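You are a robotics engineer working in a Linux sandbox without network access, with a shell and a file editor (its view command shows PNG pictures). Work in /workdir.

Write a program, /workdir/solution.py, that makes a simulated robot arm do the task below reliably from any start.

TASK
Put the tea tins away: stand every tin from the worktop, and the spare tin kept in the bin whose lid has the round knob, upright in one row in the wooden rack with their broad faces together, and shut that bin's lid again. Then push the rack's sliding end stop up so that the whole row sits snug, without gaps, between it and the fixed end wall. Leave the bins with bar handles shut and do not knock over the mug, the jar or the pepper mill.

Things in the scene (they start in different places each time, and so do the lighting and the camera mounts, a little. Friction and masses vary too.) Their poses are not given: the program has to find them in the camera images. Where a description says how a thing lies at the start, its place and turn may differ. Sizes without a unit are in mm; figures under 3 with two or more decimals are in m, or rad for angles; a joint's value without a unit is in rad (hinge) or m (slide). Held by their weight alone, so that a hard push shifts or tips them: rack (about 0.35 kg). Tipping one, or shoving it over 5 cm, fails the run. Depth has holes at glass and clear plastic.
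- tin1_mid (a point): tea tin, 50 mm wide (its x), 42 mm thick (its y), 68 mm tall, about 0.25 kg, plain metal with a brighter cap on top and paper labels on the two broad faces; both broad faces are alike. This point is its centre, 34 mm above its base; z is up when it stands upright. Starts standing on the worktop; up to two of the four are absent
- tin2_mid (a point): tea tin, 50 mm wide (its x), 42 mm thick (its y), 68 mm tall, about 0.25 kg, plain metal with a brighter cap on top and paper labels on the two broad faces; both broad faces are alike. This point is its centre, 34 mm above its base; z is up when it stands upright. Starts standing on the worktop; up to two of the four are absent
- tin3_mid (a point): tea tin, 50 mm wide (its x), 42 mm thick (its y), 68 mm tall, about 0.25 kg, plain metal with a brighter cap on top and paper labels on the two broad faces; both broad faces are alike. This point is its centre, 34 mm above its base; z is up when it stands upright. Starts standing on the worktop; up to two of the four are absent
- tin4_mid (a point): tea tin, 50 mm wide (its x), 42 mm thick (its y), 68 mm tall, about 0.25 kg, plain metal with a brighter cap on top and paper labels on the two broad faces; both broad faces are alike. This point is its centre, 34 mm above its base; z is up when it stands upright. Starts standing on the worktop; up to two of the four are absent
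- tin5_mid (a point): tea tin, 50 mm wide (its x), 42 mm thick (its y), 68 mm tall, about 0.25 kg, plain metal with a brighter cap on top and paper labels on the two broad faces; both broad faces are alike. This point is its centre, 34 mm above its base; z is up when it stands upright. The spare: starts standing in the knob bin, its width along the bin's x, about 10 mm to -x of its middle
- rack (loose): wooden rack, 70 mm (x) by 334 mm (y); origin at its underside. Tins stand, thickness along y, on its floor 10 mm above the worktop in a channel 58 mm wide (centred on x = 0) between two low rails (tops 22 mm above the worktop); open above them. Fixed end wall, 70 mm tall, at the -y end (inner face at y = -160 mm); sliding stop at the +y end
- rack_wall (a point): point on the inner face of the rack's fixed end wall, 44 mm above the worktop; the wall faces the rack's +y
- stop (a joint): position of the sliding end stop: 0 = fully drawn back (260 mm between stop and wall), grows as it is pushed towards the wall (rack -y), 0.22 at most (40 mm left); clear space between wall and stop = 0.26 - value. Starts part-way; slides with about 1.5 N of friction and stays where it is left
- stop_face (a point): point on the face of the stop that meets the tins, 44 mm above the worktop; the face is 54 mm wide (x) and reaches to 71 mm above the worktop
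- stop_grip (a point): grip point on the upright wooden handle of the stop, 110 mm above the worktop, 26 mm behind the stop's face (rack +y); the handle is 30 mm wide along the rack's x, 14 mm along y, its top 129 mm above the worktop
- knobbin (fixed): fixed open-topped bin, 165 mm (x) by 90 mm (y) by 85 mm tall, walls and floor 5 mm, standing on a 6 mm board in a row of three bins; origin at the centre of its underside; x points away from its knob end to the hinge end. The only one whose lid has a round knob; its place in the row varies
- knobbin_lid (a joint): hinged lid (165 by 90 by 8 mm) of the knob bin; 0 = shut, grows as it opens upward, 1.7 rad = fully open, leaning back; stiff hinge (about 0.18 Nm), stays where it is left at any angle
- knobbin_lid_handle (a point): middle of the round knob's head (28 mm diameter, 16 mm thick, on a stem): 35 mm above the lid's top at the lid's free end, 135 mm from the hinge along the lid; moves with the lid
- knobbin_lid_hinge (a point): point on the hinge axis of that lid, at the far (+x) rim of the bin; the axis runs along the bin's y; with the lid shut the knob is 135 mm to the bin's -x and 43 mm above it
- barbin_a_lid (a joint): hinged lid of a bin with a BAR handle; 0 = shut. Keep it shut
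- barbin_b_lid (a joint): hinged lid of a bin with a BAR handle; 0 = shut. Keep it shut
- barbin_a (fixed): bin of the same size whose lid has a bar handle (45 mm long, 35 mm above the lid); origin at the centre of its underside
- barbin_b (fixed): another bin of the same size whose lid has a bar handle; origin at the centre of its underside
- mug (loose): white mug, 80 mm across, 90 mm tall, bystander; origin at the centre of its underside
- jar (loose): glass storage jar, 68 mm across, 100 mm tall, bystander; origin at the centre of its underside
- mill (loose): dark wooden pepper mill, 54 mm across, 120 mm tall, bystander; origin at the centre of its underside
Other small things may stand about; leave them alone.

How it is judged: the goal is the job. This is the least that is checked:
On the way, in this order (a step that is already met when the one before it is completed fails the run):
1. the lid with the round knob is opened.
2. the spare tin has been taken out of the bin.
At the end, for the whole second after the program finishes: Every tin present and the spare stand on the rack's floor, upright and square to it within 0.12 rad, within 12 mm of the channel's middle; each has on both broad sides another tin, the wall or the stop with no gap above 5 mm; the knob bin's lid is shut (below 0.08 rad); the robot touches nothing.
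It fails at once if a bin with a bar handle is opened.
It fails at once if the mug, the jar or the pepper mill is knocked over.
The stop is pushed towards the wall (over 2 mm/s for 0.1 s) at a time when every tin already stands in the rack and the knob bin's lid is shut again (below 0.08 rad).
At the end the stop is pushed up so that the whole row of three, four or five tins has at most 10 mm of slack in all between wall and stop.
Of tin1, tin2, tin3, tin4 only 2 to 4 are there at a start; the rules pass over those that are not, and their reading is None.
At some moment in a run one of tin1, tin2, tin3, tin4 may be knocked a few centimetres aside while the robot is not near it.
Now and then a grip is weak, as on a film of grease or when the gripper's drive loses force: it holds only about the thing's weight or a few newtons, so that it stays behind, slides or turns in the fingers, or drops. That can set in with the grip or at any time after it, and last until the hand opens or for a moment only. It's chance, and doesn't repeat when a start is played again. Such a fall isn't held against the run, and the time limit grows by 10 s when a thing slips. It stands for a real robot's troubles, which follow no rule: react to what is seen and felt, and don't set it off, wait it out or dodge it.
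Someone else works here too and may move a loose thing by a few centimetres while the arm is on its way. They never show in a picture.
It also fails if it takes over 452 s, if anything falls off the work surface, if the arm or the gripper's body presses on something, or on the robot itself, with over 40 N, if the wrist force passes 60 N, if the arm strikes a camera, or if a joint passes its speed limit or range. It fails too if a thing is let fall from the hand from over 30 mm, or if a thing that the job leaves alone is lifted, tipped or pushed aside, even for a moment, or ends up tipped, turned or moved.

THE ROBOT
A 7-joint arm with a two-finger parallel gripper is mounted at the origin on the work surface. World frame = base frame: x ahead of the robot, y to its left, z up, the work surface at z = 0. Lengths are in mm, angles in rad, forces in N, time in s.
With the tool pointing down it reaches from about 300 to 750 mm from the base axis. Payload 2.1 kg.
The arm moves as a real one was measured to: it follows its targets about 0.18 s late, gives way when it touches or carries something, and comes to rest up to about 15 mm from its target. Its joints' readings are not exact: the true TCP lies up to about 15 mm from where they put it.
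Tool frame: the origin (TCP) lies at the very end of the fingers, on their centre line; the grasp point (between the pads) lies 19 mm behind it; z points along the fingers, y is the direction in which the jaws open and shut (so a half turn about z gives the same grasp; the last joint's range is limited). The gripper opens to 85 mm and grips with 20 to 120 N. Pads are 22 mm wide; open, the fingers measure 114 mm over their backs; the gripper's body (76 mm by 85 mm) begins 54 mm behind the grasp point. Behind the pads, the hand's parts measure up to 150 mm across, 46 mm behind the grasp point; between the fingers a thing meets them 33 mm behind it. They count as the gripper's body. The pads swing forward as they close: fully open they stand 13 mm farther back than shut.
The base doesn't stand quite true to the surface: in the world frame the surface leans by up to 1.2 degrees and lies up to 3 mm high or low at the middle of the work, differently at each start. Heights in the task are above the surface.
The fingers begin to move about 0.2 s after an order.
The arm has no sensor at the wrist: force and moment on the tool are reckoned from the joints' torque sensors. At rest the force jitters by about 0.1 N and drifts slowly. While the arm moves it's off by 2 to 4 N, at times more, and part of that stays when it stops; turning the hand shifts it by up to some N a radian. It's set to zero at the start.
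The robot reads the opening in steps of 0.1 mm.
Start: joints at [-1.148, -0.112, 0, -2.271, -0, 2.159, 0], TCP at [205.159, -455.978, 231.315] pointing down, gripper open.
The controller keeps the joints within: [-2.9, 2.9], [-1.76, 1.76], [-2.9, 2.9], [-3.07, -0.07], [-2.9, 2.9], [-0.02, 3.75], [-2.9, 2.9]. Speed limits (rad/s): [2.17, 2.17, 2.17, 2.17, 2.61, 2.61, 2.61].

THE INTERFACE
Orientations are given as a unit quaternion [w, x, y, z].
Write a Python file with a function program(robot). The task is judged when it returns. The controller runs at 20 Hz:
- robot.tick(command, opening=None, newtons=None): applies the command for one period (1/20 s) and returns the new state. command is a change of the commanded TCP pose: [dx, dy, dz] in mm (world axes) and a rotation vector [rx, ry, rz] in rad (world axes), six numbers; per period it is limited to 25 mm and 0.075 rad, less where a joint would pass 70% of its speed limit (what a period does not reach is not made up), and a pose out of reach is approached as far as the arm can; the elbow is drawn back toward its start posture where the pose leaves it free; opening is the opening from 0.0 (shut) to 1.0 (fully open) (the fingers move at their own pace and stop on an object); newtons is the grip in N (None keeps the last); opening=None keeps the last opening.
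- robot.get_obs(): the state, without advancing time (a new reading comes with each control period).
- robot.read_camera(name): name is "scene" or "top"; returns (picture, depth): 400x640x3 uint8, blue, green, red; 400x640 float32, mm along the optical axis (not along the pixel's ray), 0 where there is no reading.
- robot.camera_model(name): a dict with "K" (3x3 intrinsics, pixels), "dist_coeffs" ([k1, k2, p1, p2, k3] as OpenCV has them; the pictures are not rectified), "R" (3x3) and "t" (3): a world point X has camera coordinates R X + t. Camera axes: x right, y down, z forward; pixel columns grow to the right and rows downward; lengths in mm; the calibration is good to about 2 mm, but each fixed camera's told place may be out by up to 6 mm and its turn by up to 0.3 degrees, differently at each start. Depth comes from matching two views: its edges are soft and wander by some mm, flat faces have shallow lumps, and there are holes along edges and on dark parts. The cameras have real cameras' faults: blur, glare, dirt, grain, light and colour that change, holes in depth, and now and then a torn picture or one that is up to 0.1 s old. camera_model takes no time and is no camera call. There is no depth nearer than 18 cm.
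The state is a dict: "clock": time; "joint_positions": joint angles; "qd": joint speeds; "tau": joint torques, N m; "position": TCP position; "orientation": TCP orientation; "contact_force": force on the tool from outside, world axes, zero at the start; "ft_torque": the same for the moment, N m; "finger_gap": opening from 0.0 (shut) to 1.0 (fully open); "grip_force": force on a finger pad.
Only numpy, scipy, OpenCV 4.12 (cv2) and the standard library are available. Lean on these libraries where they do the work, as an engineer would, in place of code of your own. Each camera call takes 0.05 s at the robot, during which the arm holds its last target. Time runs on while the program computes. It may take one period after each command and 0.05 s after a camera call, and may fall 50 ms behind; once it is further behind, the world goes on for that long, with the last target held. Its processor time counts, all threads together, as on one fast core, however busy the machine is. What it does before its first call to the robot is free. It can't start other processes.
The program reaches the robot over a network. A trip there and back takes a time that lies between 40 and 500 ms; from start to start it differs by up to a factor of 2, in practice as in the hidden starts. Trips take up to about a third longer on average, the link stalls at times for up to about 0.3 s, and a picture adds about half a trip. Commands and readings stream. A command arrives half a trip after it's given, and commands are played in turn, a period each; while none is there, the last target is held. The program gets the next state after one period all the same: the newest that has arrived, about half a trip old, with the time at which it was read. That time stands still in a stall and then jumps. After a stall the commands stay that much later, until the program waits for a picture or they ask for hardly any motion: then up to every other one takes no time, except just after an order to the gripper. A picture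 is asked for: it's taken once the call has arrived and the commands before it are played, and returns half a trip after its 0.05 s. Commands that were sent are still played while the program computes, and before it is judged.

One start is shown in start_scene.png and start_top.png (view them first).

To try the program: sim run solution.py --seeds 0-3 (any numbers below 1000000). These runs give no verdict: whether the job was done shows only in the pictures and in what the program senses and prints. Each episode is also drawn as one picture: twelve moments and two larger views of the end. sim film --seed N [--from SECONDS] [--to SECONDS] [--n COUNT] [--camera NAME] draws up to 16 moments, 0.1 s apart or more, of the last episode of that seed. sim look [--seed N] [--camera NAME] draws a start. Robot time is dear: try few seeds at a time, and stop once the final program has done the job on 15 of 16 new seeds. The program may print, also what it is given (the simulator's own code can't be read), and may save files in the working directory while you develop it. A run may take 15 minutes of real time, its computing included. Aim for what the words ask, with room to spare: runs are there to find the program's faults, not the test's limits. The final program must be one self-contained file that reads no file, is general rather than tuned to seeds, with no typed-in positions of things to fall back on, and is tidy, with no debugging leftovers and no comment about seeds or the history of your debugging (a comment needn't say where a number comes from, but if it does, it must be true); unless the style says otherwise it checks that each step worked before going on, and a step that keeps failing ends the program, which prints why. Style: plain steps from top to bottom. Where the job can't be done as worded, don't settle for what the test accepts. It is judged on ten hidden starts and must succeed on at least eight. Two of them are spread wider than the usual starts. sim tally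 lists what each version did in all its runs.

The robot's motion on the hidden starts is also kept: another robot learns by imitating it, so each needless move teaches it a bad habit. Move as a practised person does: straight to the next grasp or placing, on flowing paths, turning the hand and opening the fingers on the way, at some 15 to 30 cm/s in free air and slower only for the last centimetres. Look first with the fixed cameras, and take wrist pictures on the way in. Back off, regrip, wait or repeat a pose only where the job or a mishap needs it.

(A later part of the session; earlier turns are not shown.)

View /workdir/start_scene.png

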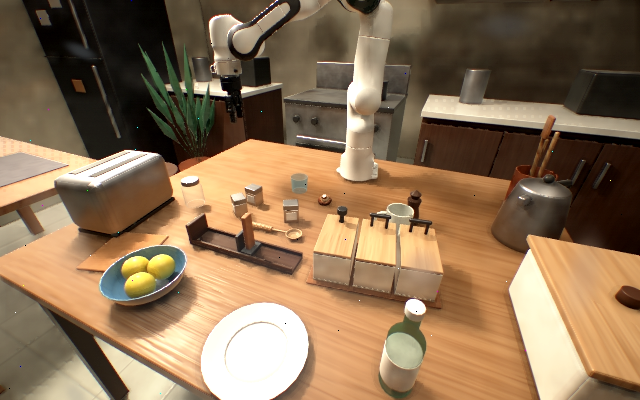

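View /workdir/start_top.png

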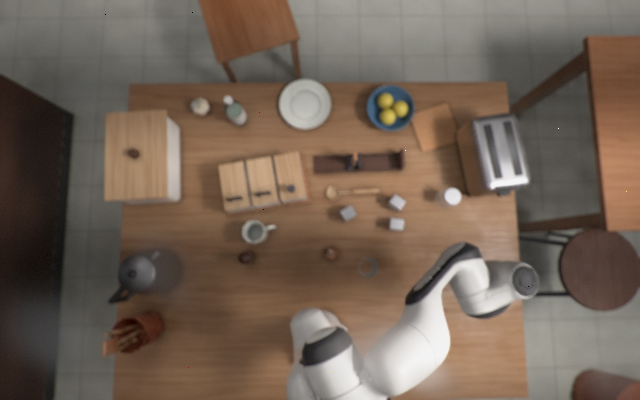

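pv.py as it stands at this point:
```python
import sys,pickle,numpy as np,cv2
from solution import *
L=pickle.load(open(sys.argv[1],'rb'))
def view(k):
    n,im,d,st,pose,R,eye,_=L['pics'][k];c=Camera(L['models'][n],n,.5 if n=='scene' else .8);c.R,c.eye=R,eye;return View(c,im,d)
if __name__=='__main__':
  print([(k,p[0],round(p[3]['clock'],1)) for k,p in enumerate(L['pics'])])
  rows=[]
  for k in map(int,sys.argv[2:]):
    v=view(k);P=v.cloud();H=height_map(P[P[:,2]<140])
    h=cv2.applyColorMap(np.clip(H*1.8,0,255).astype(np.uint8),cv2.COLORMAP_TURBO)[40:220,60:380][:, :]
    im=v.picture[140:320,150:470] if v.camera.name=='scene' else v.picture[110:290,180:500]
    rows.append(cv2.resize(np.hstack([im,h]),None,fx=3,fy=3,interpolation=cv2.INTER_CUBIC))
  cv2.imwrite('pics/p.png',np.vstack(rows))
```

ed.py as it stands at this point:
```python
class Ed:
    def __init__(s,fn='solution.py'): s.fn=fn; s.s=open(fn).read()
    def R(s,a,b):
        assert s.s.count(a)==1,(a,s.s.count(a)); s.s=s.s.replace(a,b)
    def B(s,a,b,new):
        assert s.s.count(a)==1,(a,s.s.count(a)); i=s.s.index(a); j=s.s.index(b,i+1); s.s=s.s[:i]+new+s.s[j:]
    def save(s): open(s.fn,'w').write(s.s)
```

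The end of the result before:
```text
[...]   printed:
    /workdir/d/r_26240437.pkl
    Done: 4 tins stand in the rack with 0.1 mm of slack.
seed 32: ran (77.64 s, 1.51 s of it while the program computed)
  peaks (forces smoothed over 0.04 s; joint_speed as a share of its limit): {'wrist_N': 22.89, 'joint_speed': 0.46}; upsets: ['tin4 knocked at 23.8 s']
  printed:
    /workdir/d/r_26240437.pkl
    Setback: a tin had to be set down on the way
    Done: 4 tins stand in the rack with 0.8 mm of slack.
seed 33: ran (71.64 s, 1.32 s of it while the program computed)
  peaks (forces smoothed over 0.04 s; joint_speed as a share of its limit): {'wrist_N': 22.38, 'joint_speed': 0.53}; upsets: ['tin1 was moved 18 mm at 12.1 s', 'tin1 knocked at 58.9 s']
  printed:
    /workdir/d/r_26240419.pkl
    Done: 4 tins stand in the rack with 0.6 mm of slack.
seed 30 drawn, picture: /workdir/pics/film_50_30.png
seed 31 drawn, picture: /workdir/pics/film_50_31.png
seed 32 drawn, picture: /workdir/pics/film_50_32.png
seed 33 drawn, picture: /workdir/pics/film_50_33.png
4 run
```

```bash
cd /workdir && sed -i "s/(_t.time() \* 1000 % 1e8)/(_t.time() * 1000 % 1e8 * 100 + np.random.default_rng().integers(100))/" wrap.txt; cut -c1-170 d/r_26240387.txt; echo; cut -c1-170 d/r_26240437.txt | grep -v see_hand
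```

View /workdir/pics/film_50_30.png

```text
  1.1 see_rack True [ 562.29 -157.21    2.23  142.06] cpu 0.02
  1.1 see_hand True [ 5.84  8.26 -3.06 -0.04 -1.36 -0.31] track [ 0.    0.    0.    0.01  0.   -0.  ] cpu 0.02
  1.1 survey None [ 562.29 -157.21    0.02  142.06] [578.39 127.1    0.37] [array([ 290.55, -331.25,   -0.23,    0.  ,    0.  ,    0.  ]), array([ 411.23, -176.97,    2.1
  1.1 >> pick [427.03 -31.04   0.46   0.     0.     0.  ]
  4.5 see_hand True [-5.09  4.13 -6.23 -0.4   1.33 -0.38] track [ 0.22  2.79 -2.47  0.17  0.42  0.07] cpu 0.03
  4.5 see_tin_again None [426.7  -30.74   0.44   0.     0.     0.  ] cpu 0.02
  4.5 see_rack True [ 562.27 -156.97    2.05  141.93] cpu 0.02
  4.5 see_row True 0.0 0 cpu 0.00
  6.2 wait_for_grip 48.9 62.21 track [ 0.44  1.06 -2.29  0.18  0.4  -0.07] 
  6.2 pick Grasp(room=np.float64(29.776566123267937), pose=array([426.7 , -30.74,  34.  ,  -2.7 ,   0.  ,   0.  ]), gap=74.0, depth=34, across=50.0) 0.0 
  6.2 >> place 34
  8.9 see_hand True [-4.01 12.23 -6.89  1.6   1.57 -1.05] track [ 0.77 -1.48 -4.13  0.65 -1.06  0.62] cpu 0.02
  8.9 see_rack True [ 562.22 -156.98    1.93  141.92] cpu 0.02
  8.9 see_row True 0.0 0 cpu 0.00
  8.9 see_held_tin [3.99 0.56 0.22 0.01] cpu 0.01
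 10.6 settle None track [-1.88  1.33  1.62  0.2  -0.5   0.47] F [-0.4   1.62 -0.37] 48.9 
 10.9 place True 0.0 
 10.9 >> swing_lid 1.6
 14.2 see_hand True [-8.01  7.55 -5.68  0.36  2.74 -1.72] track [-3.21  2.7  -1.93 -0.07  0.55  0.1 ] cpu 0.03
 14.2 see_lid None 0.0 cpu 0.00
 15.9 wait_for_grip 26.96 25.79 track [ 1.31  0.41 -1.66  0.07 -0.01  0.  ] 
 18.3 settle None track [-1.84 -2.93  2.22  0.12 -0.55  0.39] F [-2.66 -4.1   1.64] 26.96 
 18.6 swing_lid None 1.58 
 18.6 >> pick [ 411.23 -176.97    2.18    0.      0.      0.  ]
 22.2 see_hand True [-6.65 10.28 -4.72  0.58  3.86 -2.19] track [-0.78 -1.94 -1.67  0.27 -0.9   0.34] cpu 0.02
 22.2 see_tin_again None [ 411.29 -177.02    2.18    0.      0.      0.  ] cpu 0.02
 22.2 see_rack True [ 562.51 -157.95    2.    141.85] cpu 0.02
 22.2 see_row True 42.03 42 cpu 0.00
 23.9 wait_for_grip 48.9 62.09 track [-0.35  0.97 -1.68  0.39 -0.74  0.03] 
 23.9 pick Grasp(room=np.float64(39.07454787463488), pose=array([ 411.29, -177.02,   34.  ,   -0.96,    0.  ,    0.  ]), gap=74.0, depth=34, across=50.0) 1.58 
 23.9 >> place 34
 25.3 MOVE STOPPED [ 460.78 -200.27  114.26   -1.66    0.      0.  ] [-1.95 -1.96 -0.21] 0.0
 25.6 >> recover [ 416.21 -174.83   72.37   -0.98    0.     -0.01]
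 26.9 see_hand True [-7.04 12.39 -5.97  2.15  3.16 -2.35] track [ 0.72  2.31  0.6   0.14 -0.01 -0.2 ] cpu 0.02
 26.9 see_rack True [ 562.52 -158.56    2.15  142.85] cpu 0.02
 26.9 see_row True 42.81 42 cpu 0.00
 26.9 recover None 1.58 
 26.9 >> pick [ 412.83 -177.22    2.2     0.      0.      0.  ]
 28.9 see_hand True [-7.97  9.24 -5.08  1.08  3.74 -2.42] track [ 1.58  5.4  -0.91 -0.95  1.45 -0.71] cpu 0.02
 28.9 see_tin_again None [ 412.83 -177.22    2.2     0.      0.      0.  ] cpu 0.01
 28.9 see_rack True [ 562.59 -159.29    1.78  143.69] cpu 0.02
 28.9 see_row True 43.47 42 cpu 0.00
 30.6 wait_for_grip 48.9 62.17 track [ 0.35  1.93 -1.57  0.29 -0.61 -0.15] 
 30.6 pick Grasp(room=np.float64(37.18659753976389), pose=array([ 412.83, -177.22,   34.  ,   -0.94,    0.  ,    0.  ]), gap=74.0, depth=34, across=50.0) 1.58 
 30.6 >> place 34
 34.1 see_hand True [-5.02 12.44 -5.96  2.33  2.39 -2.36] track [-1.61 -1.05 -1.42  0.54 -1.04  0.69] cpu 0.02
 34.1 see_rack True [ 562.46 -159.04    2.09  143.17] cpu 0.02
 34.1 see_row True 43.35 42 cpu 0.00
 34.1 see_held_tin [-4.33 -0.03  0.99 -0.04] cpu 0.01
 36.0 settle None track [-1.    2.43  1.84 -0.15  0.26 -0.03] F [-2.64  2.58  3.26] 48.9 
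 36.3 place True 1.58 
 36.3 >> pick [ 290.55 -331.25   -0.23    0.      0.      0.  ]
 38.8 see_hand True [-1.14 11.81 -3.13  0.86  0.99 -3.17] track [-2.31  0.71 -1.41  0.29 -0.19  0.47] cpu 0.02
 38.8 see_tin_again None [ 290.01 -331.18   -0.24    0.      0.      0.  ] cpu 0.01
 38.8 see_rack True [ 562.59 -159.25    2.12  142.86] cpu 0.02
 38.8 see_row True 85.3 84 cpu 0.01
 40.5 wait_for_grip 48.9 62.21 track [-0.05  1.7  -1.48  0.6  -0.51  0.19] 
 40.5 pick Grasp(room=np.float64(10.789902601550224), pose=array([ 290.01, -331.18,   34.  ,   -3.38,    0.  ,    0.  ]), gap=68.0, depth=34, across=50.0) 1.58 
 40.5 >> place 34
 43.6 see_hand True [-4.6  11.43 -5.45  1.57  1.7  -3.41] track [ 0.89  1.33 -2.19  0.09  0.27 -0.06] cpu 0.02
 43.6 see_rack True [ 562.51 -158.68    2.13  142.89] cpu 0.02
 43.6 see_row True 84.27 84 cpu 0.00
 43.6 see_held_tin [ 0.88  0.57 -1.53 -0.  ] cpu 0.00
 45.3 settle None track [-1.92  2.29  2.   -0.78  0.36  0.03] F [-1.41  1.73  2.75] 49.11 
 45.6 place True 1.58 
 46.2 find_spare None [array([562.26, 127.92,   0.36,  11.  ,   0.  ,   0.  ])] 
 48.2 see_hand True [-4.    9.62 -5.72  0.82  1.72 -2.87] track [-1.61  0.94  0.42  0.43 -0.31  0.25] cpu 0.02
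 48.2 see_rack True [ 562.61 -159.29    1.91  143.07] cpu 0.02
 48.2 see_row True 126.52 126 cpu 0.01
 48.2 >> slide_stop
 49.8 wait_for_grip 29.01 69.95 track [ 0.75 -0.06 -1.28  0.54 -0.55 -0.04] 
 49.8 >> stroke 204.52 1.5 10.0
 51.5 settle None track [ 0.84 -0.36 -1.58  0.56 -0.48 -0.12] F [ 0.81 -1.67  7.78] 29.01 
 51.5 stroke True 1.58 
 51.9 slide_stop None 1.58 
 51.9 >> pick [562.26 127.92   0.36  11.     0.     0.  ]
 54.2 see_hand True [-8.84  8.98 -7.48  1.29  2.93 -2.83] track [-1.55  1.96 -2.17  0.2   0.44  0.19] cpu 0.02
 55.7 wait_for_grip 49.21 61.56 track [ 0.34  0.27 -1.43  0.04  0.19 -0.01] 
 55.7 pick Grasp(room=np.float64(11.232615326587023), pose=array([562.26, 127.92,  52.  ,  -2.78,   0.  ,   0.  ]), gap=74.0, depth=27, across=50.0) 1.58 
 55.7 >> place 27
 58.6 see_hand True [-4.4  11.36 -6.49  1.38  1.75 -2.85] track [ 0.05 -2.52 -5.21  0.27 -1.    0.66] cpu 0.02
 58.6 see_rack True [ 561.32 -158.72    2.52  203.78] cpu 0.02
 58.6 see_row True 127.57 126 cpu 0.01
 58.6 see_held_tin [-2.79  0.4   6.8   0.  ] cpu 0.01
 60.1 MOVE STOPPED [ 562.1  -173.94   47.79   -3.12    0.      0.  ] [-4.08  4.15 12.98] 49.20843091334894
 60.7 settle None track [-0.62  2.07  2.44  0.53 -0.48  0.03] F [-0.22  1.6   3.67] 49.21 
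 61.0 place True 1.58 
 61.0 >> swing_lid 0.0
 64.3 see_hand True [-8.28 11.34 -8.52  1.9   3.63 -2.23] track [-0.97  0.92 -3.45  0.21 -0.31  0.23] cpu 0.03
 64.3 see_lid None 1.58 cpu 0.00
 66.0 wait_for_grip 26.86 25.46 track [ 1.24  1.61 -0.33  0.5  -1.65 -0.83] 
 68.4 settle None track [ 1.9   4.39  3.35 -0.39 -0.01 -0.8 ] F [-5.94 -0.95  5.91] 26.86 
 68.7 swing_lid None 0.0 
 71.3 see_hand True [-5.89  9.27 -6.44  0.57  2.61 -2.17] track [-0.66 -0.26 -1.45  0.09 -0.78  0.06] cpu 0.02
 71.3 see_rack True [ 561.79 -159.58    2.86  204.66] cpu 0.01
 71.3 see_row True 172.16 168 cpu 0.01
 71.3 see_lid None 0.01 cpu 0.00
 71.3 >> slide_stop
 72.9 wait_for_grip 29.01 69.75 track [ 0.56 -0.12 -1.66  0.37 -0.98  0.03] 
 72.9 >> stroke 168.0 8.6 22.0
 74.5 settle None track [-0.59  0.22 -2.32  0.38 -1.06  0.28] F [ 2.23  5.36 20.7 ] 29.01 
 74.5 stroke True 0.01 
 74.9 slide_stop None 0.01 
 76.4 see_hand True [-5.24  8.99 -6.75  0.21  2.12 -2.27] track [-2.25 -0.23  1.    0.07 -0.53  0.03] cpu 0.01
 76.4 see_rack True [ 561.08 -159.53    2.65  169.44] cpu 0.02
 76.4 see_row True 167.63 168 cpu 0.00

  0.8 see_rack True [ 637.06 -140.77   -0.37  150.65] cpu 0.02
  5.3 see_lid None  6.7 wait_for  6.8 wait_for_grip 26.86 25.68 track [ 1.84  0.55 -2.29 -0.09   9.1 settle N  9.2 settle None track [ 1.32 -4.52  1.73 -0.1  -0.46  0.32]
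  9.5 swing_lid None 1.58 
 13.2 see_tin_again None [471.88 -45.15   2.91   0.     0.     0.  ] cpu 0.01
 13.2 see_rack True [654.99 -94.18  -4.21 151.33] cpu 0.02
 13.2 see_row True 0.0 0 cpu 0.00
 14.7 wait_for_grip 4 13.9 wait_for_grip 48.9 62.19 track [-0.05 -0.17 -1.33  0.36 -0.67 -0.37] 
 17.5 see_rack True [ 637.17 -141.02   -0.26  150.94] cpu 0.02
 17.5 see_row True 0.0 0 cpu 0.00
 17.5 see_held_ 18.8 settle None track [-0.31  3.03  1 19.2 settle None track [ 0.73  4.56  2.66  0.14  1.39 -0.78] F [-2.42 -0.72  4.41] 48.9 
 19.5 place True 1.58 
 21.6 see_tin_again None [ 457.36 -272.84    0.18    0.      0.      0.  ] cpu 0.02
 21.6 see_rack True [ 637.36 -142.57    0.42  152.36] cpu 0.02
 23.0 wait_for_grip 48.9 62.21 track [-0.83  1.05 -1.98  0.75 -0.51  0.07] 
 23.0 pick Grasp(room=np.float64(50.0), pose=array([ 452.92, -157.88,   34.  ,   -3.94,    0.  ,    0.  ]), gap=74.0, depth=34, across=50.0) 1.58 
 23.0 >> place 34
 25.3 see_rack True [646.89 -90.01 -16.36 151.16] cpu 0.02
 25.3 see_row False 0.0 42 cpu 0.00
 25.3 place False 1.58 
 25.3 >> set_aside
 27.7 settle None track [-1.5   1.38 -1.11  0.61 -0.6   0.42] F [-1.9   0.44 -0.39] 48.9 
 28.0 set_aside None 1.58 
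 30.2 see_rack True [647.72 -83.97 -16.36 145.33] cpu 0.02
 30.2 see_row True 40.75 42 cpu 0.00
 30.2 >> pick [ 520.5  -238.5    -0.16    0.      0.      0.  ]
 32.0 see_tin_again None [ 519.08 -235.73   -0.14    0.      0.      0.  ] cpu 0.02
 32.0 see_rack True [646.86 -90.33 -16.37 151.09] cpu 0.01
 32.0 see_row True 46.58 42 cpu 0.01
 33.7 wait_for_grip 48.9 62.11 track [-0.27  0.8  -0.58  0.49 -0.47  0.07] 
 3 37.1 settle None track [-1.19  1.61  1.13 -0.03 -0.22  0.15] F [-0.18  0.46  1.3 ] 48.7 
 37.4 place True 1.58 
 37.8 find_spare None [array([402.5 , 375.88,   1.11,  11.  ,   0.  ,   0.  ])] 
 40.9 >> stroke 209.73 1.5 10.0
 42.4 settle None track [ 0.99  0.34 -1.46 -0.01  0.27 -0.22] F [ 0.04 -2.44  9.69] 29.01 
 42.4 stroke True 1.58 
 42.8 slide_stop None 1.58 
 42.8 >> pick [402.5  375.88   1.11  11.     0.     0.  ]
 47.4 wait_for_grip 48.7 62.13 track [ 0.83 -0.42 -1.03  0.08  0.26 -0.18] 
 47.4 pick Grasp(room=np.float64(14.0), pose=array([402.5 , 375.88,  52.  ,  -2.03,   0.  ,   0.  ]), gap=74.0, depth=27, across=50.0) 1.58 
 47.4 >> place 27
 51.1 see_rack True [ 638.45 -142.2     3.63  207.83] cpu 0.02
 51.1 see_row True 131.86 126 cpu 0.00
 51.1 see_held_tin [-3.31  0.62  5.22 -0.04] cpu 0.01
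 52.8 settle None track [-0.82  2.61  2.75 -0.58  1.07 -0.31] F [-0.13 -1.03  4.45] 48.7 
 53.1 place True 1.58 
 53.1 >> swing_lid 0.0
 56.9 see_lid None 1.58 cpu 0.00
 58.4 wait_for_grip 26.86 25.28 track [ 1.82  1.36 -1.12 -0.27 -1.22 -1.75] 
 60.7 settle None track [ 0.46  4.38  2.73 -0.34  0.33 -0.74] F [-11.46  -3.62  11.95] 26.96 
 61.0 swing_lid None 0.0 
 64.0 see_rack True [ 638.72 -142.17    3.78  207.96] cpu 0.02
 64.0 see_row True 177.6 168 cpu 0.01
 64.0 see_lid None 0.01 cpu 0.00
 64.0 >> slide_stop
 65.5 wait_for_grip 28.91 69.91 track [ 0.26  2.63 -1.52 -0.12  0.61 -0.19] 
 65.5 >> stroke 168.0 8.6 22.0
 66.8 settle None track [-1.06  0.46 -2.25 -0.43  0.36  0.07] F [-5.01  3.96 20.45] 29.01 
 66.8 stroke True 0.01 
 67.2 slide_stop None 0.01 
 68.6 see_rack True [ 638.96 -143.27    3.46  168.12] cpu 0.02
 68.6 see_row True 168.12 168 cpu 0.00
7  0.57  4.31] 49.21 
 60.9 place True 1.58 
 60.9 >> swing_lid 0.0
 64.6 see_lid None 1.58 cpu 0.00
 66.2 wait_for_grip 26.96 25.54 track [ 1.06  1.13 -0.53 -0.1  -1.11 -0.98] 
 68.6 settle None track [ 1.03  3.52  2.9  -0.08 -0.24 -0.79] F [0.43 3.26 7.77] 26.96 
 68.9 swing_lid None 0.0 
 71.2 see_rack True [645.59 -90.79 -15.38 208.84] cpu 0.02
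 71.2 see_row True 176.4 168 cpu 0.00
 71.2 see_lid None 0.01 cpu 0.00
 71.2 >> slide_stop
 72.7 wait_for_grip 28.91 70.16 track [ 0.5   0.48 -0.69  0.52 -0.64 -0.16] 
 72.7 >> stroke 168.0 8.6 22.0
 74.2 settle None track [-0.71 -0.9  -1.79  0.17 -0.51  0.26] F [ 3.29 11.84 19.87] 28.91 
 74.2 stroke True 0.01 
 74.6 slide_stop None 0.01 
 76.1 see_rack True [645.   -94.   -15.8  168.82] cpu 0.02
 76.1 see_row True 166.83 168 cpu 0.01
```

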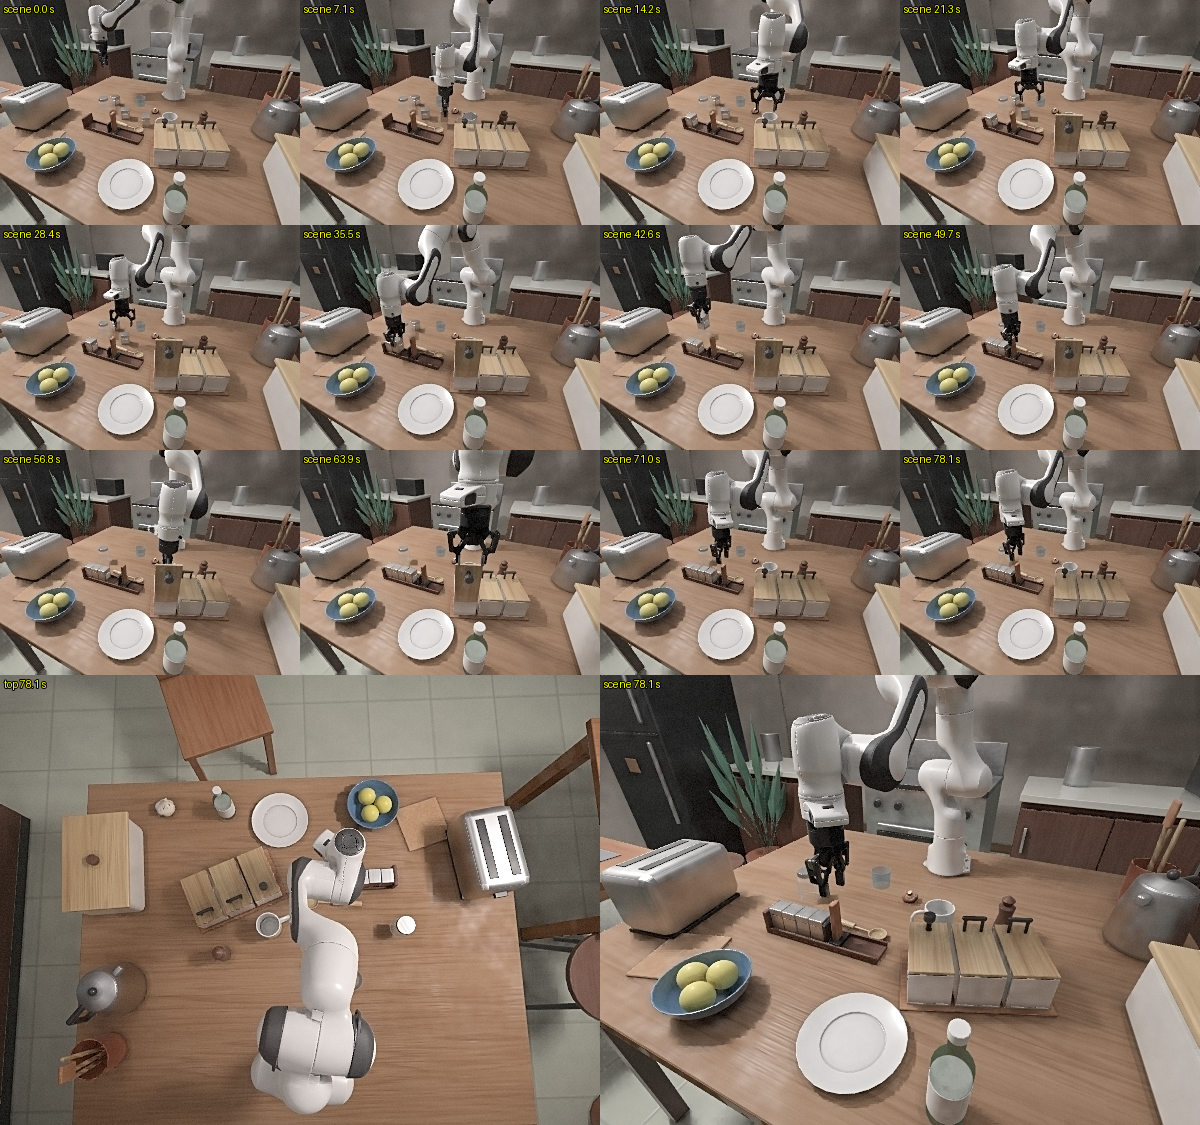

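```bash
cd /workdir && python3 pv.py d/r_26240437.pkl; python3 - <<'E'
import sys; sys.argv=['x','d/r_26240437.pkl']
from pv import *
ks=[k for k,p in enumerate(L['pics']) if 20<p[3]['clock']<33]
rows=[]
for k in ks:
    v=view(k);P=v.cloud();rack=np.array([646.9,-90,-.1636,151])
    Q=to_local(around(P,rack,220),rack);Q=Q[(abs(Q[:,0])<60)&(Q[:,2]<150)]
    a=np.zeros((400,800,3),np.uint8)
    for x,y,z in Q:
        c=cv2.applyColorMap(np.uint8([[np.clip(128+x*3,0,255)]]),cv2.COLORMAP_TURBO)[0,0].tolist()
        cv2.circle(a,(int(400+y*2),int(380-z*2)),1,c,-1)
    cv2.line(a,(80,0),(80,400),(255,255,255))
    u,vv,_=v.camera.project(np.array([647,-150,50.]))
    rows.append(np.hstack([cv2.resize(v.picture[vv-60:vv+40,u-60:u+90],None,fx=4,fy=4,interpolation=cv2.INTER_CUBIC),a]))
cv2.imwrite('pics/p.png',np.vstack(rows))
E
```

View /workdir/pics/p.png

```text
[(0, 'scene', 0.4), (1, 'top', 0.9), (2, 'scene', 5.1), (3, 'scene', 13.2), (4, 'scene', 17.1), (5, 'scene', 21.4), (6, 'scene', 25.3), (7, 'scene', 30.2), (8, 'scene', 32.0), (9, 'scene', 35.6), (10, 'scene', 39.9), (11, 'scene', 44.3), (12, 'top', 46.7), (13, 'scene', 48.5), (14, 'scene', 54.4), (15, 'scene', 58.9), (16, 'scene', 64.6), (17, 'scene', 71.2), (18, 'scene', 76.1)]
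Traceback (most recent call last):
  File "/workdir/pv.py", line 14, in <module>
    cv2.imwrite('pics/p.png',np.vstack(rows))
                             ~~~~~~~~~^^^^^^
ValueError: need at least one array to concatenate
```

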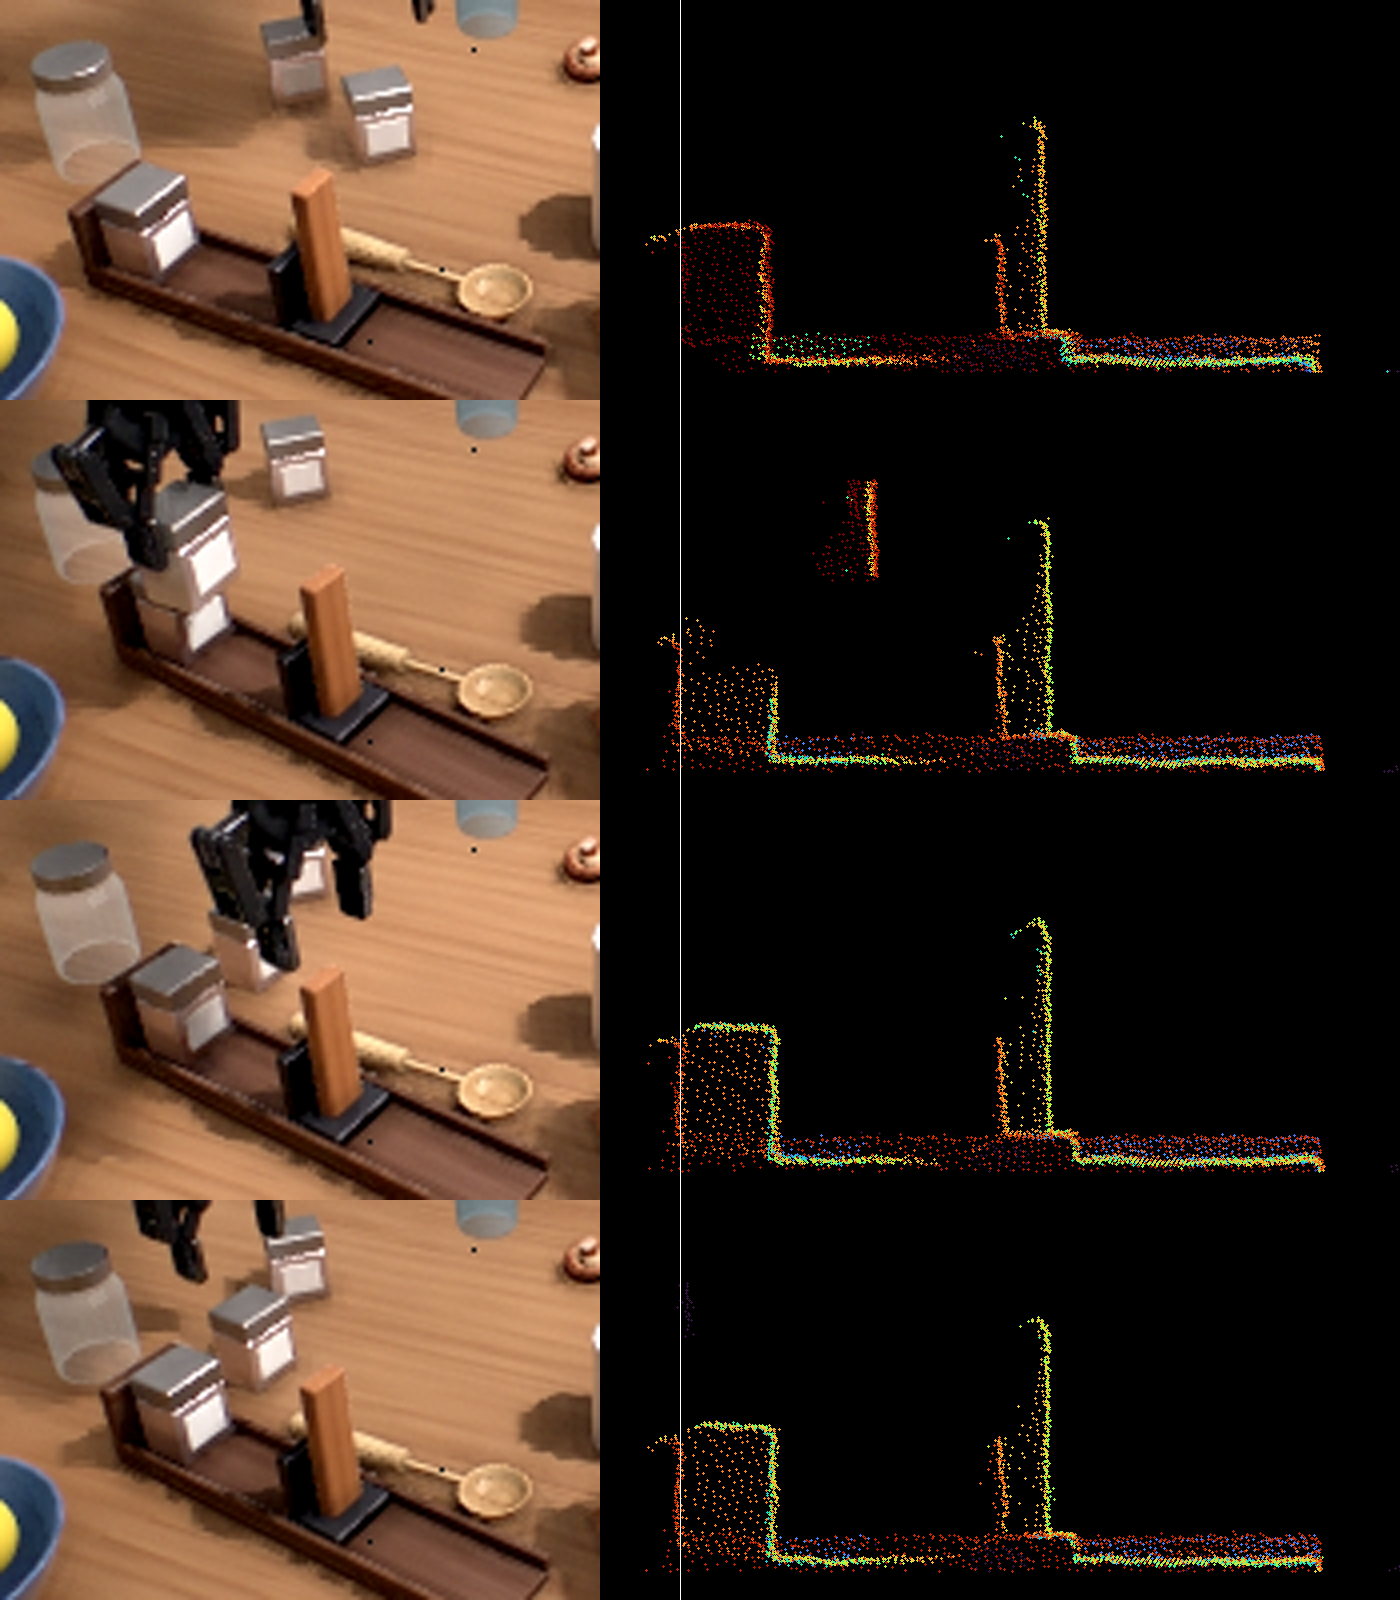

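```bash
cd /workdir && cp solution.py old.py && python3 - <<'E'
from ed import Ed
e=Ed()
e.B('''        tops = np.sort(y[np.abs(z) < 4])
''','''            tin = fit(lambda p, v: tin_distance(p, v, self.scene.eye, RACK_FLOOR)''','''        seen = np.sort(y[(np.abs(z) < 4) | (z < 0) & (y < self.rack[3] - 14)])
        self.row = 0.0
        if len(seen) > 30:
            start = np.r_[to_world([0, WALL_Y + seen[-10] - THICK / 2, 0], self.rack)[:2], self.rack[2]]
            last = points[(z < 5) & (y > seen[-10] - THICK + 6)]
''')
e.save()
E
cat rp.py
```

```text
from solution import *
import pickle,glob,sys,re
np.set_printoptions(precision=2,suppress=True,linewidth=200)
class Rb:
    def __init__(s,L): s.L=L;s.k=0;s.st=L['ticks'][0][2]
    def camera_model(s,n): return s.L['models'][n]
    def get_obs(s): return s.st
    def tick(s,*a): return s.st
    def read_camera(s,n): p=s.L['pics'][s.k];s.k+=1;s.st=p[3];return p[1],p[2]
def load(f):
    L=pickle.load(open(f,'rb'));rb=Rb(L);j=Job(rb);j.survey();return L,rb,j
def at(j,rb,k):
    rb.k=k;n=rb.L['pics'][k][0];v=j.arm.picture(j.scene if n=='scene' else j.top)
    if n=='scene': j.view,j.points=v,v.cloud()
    return v
DB=[]
if __name__=='__main__':
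  for f in sorted(glob.glob('d/r_*.pkl'))[int(sys.argv[1]):]:
    L,rb,j=load(f);ev={e.split()[0]:e.split() for e in L['ev'] if 'see_row' in e};held={e.split()[0] for e in L['ev'] if 'see_held' in e};out=[]
    for k,p in enumerate(L['pics']):
        t='%.1f'%p[3]['clock']
        if p[0]!='scene' or t not in ev: continue
        at(j,rb,k);j.stowed=int(ev[t][4])//42;j.holding=t in held or abs(p[3]['finger_gap']*85-49)<3;j.row=float(ev[t][3])
        r=j.see_rack();ok=j.see_row();j.seated=j.sort_row()[0];DB.append(j.dbg)
        out.append('%d%s'%(j.stowed,'' if ok and r and (j.holding or len(j.seated)==j.stowed) and abs(j.row-float(ev[t][3]))<3 else '(t%s %s %s %s row %.0f/%s)'%(t,r,ok,(np.round(j.seated),np.round(j.sort_row()[1]),np.array(j.dbg)),j.row,ev[t][3])))
    print(f,*out)
  print(np.percentile(DB,[0,1,5,20,50],axis=0))
```

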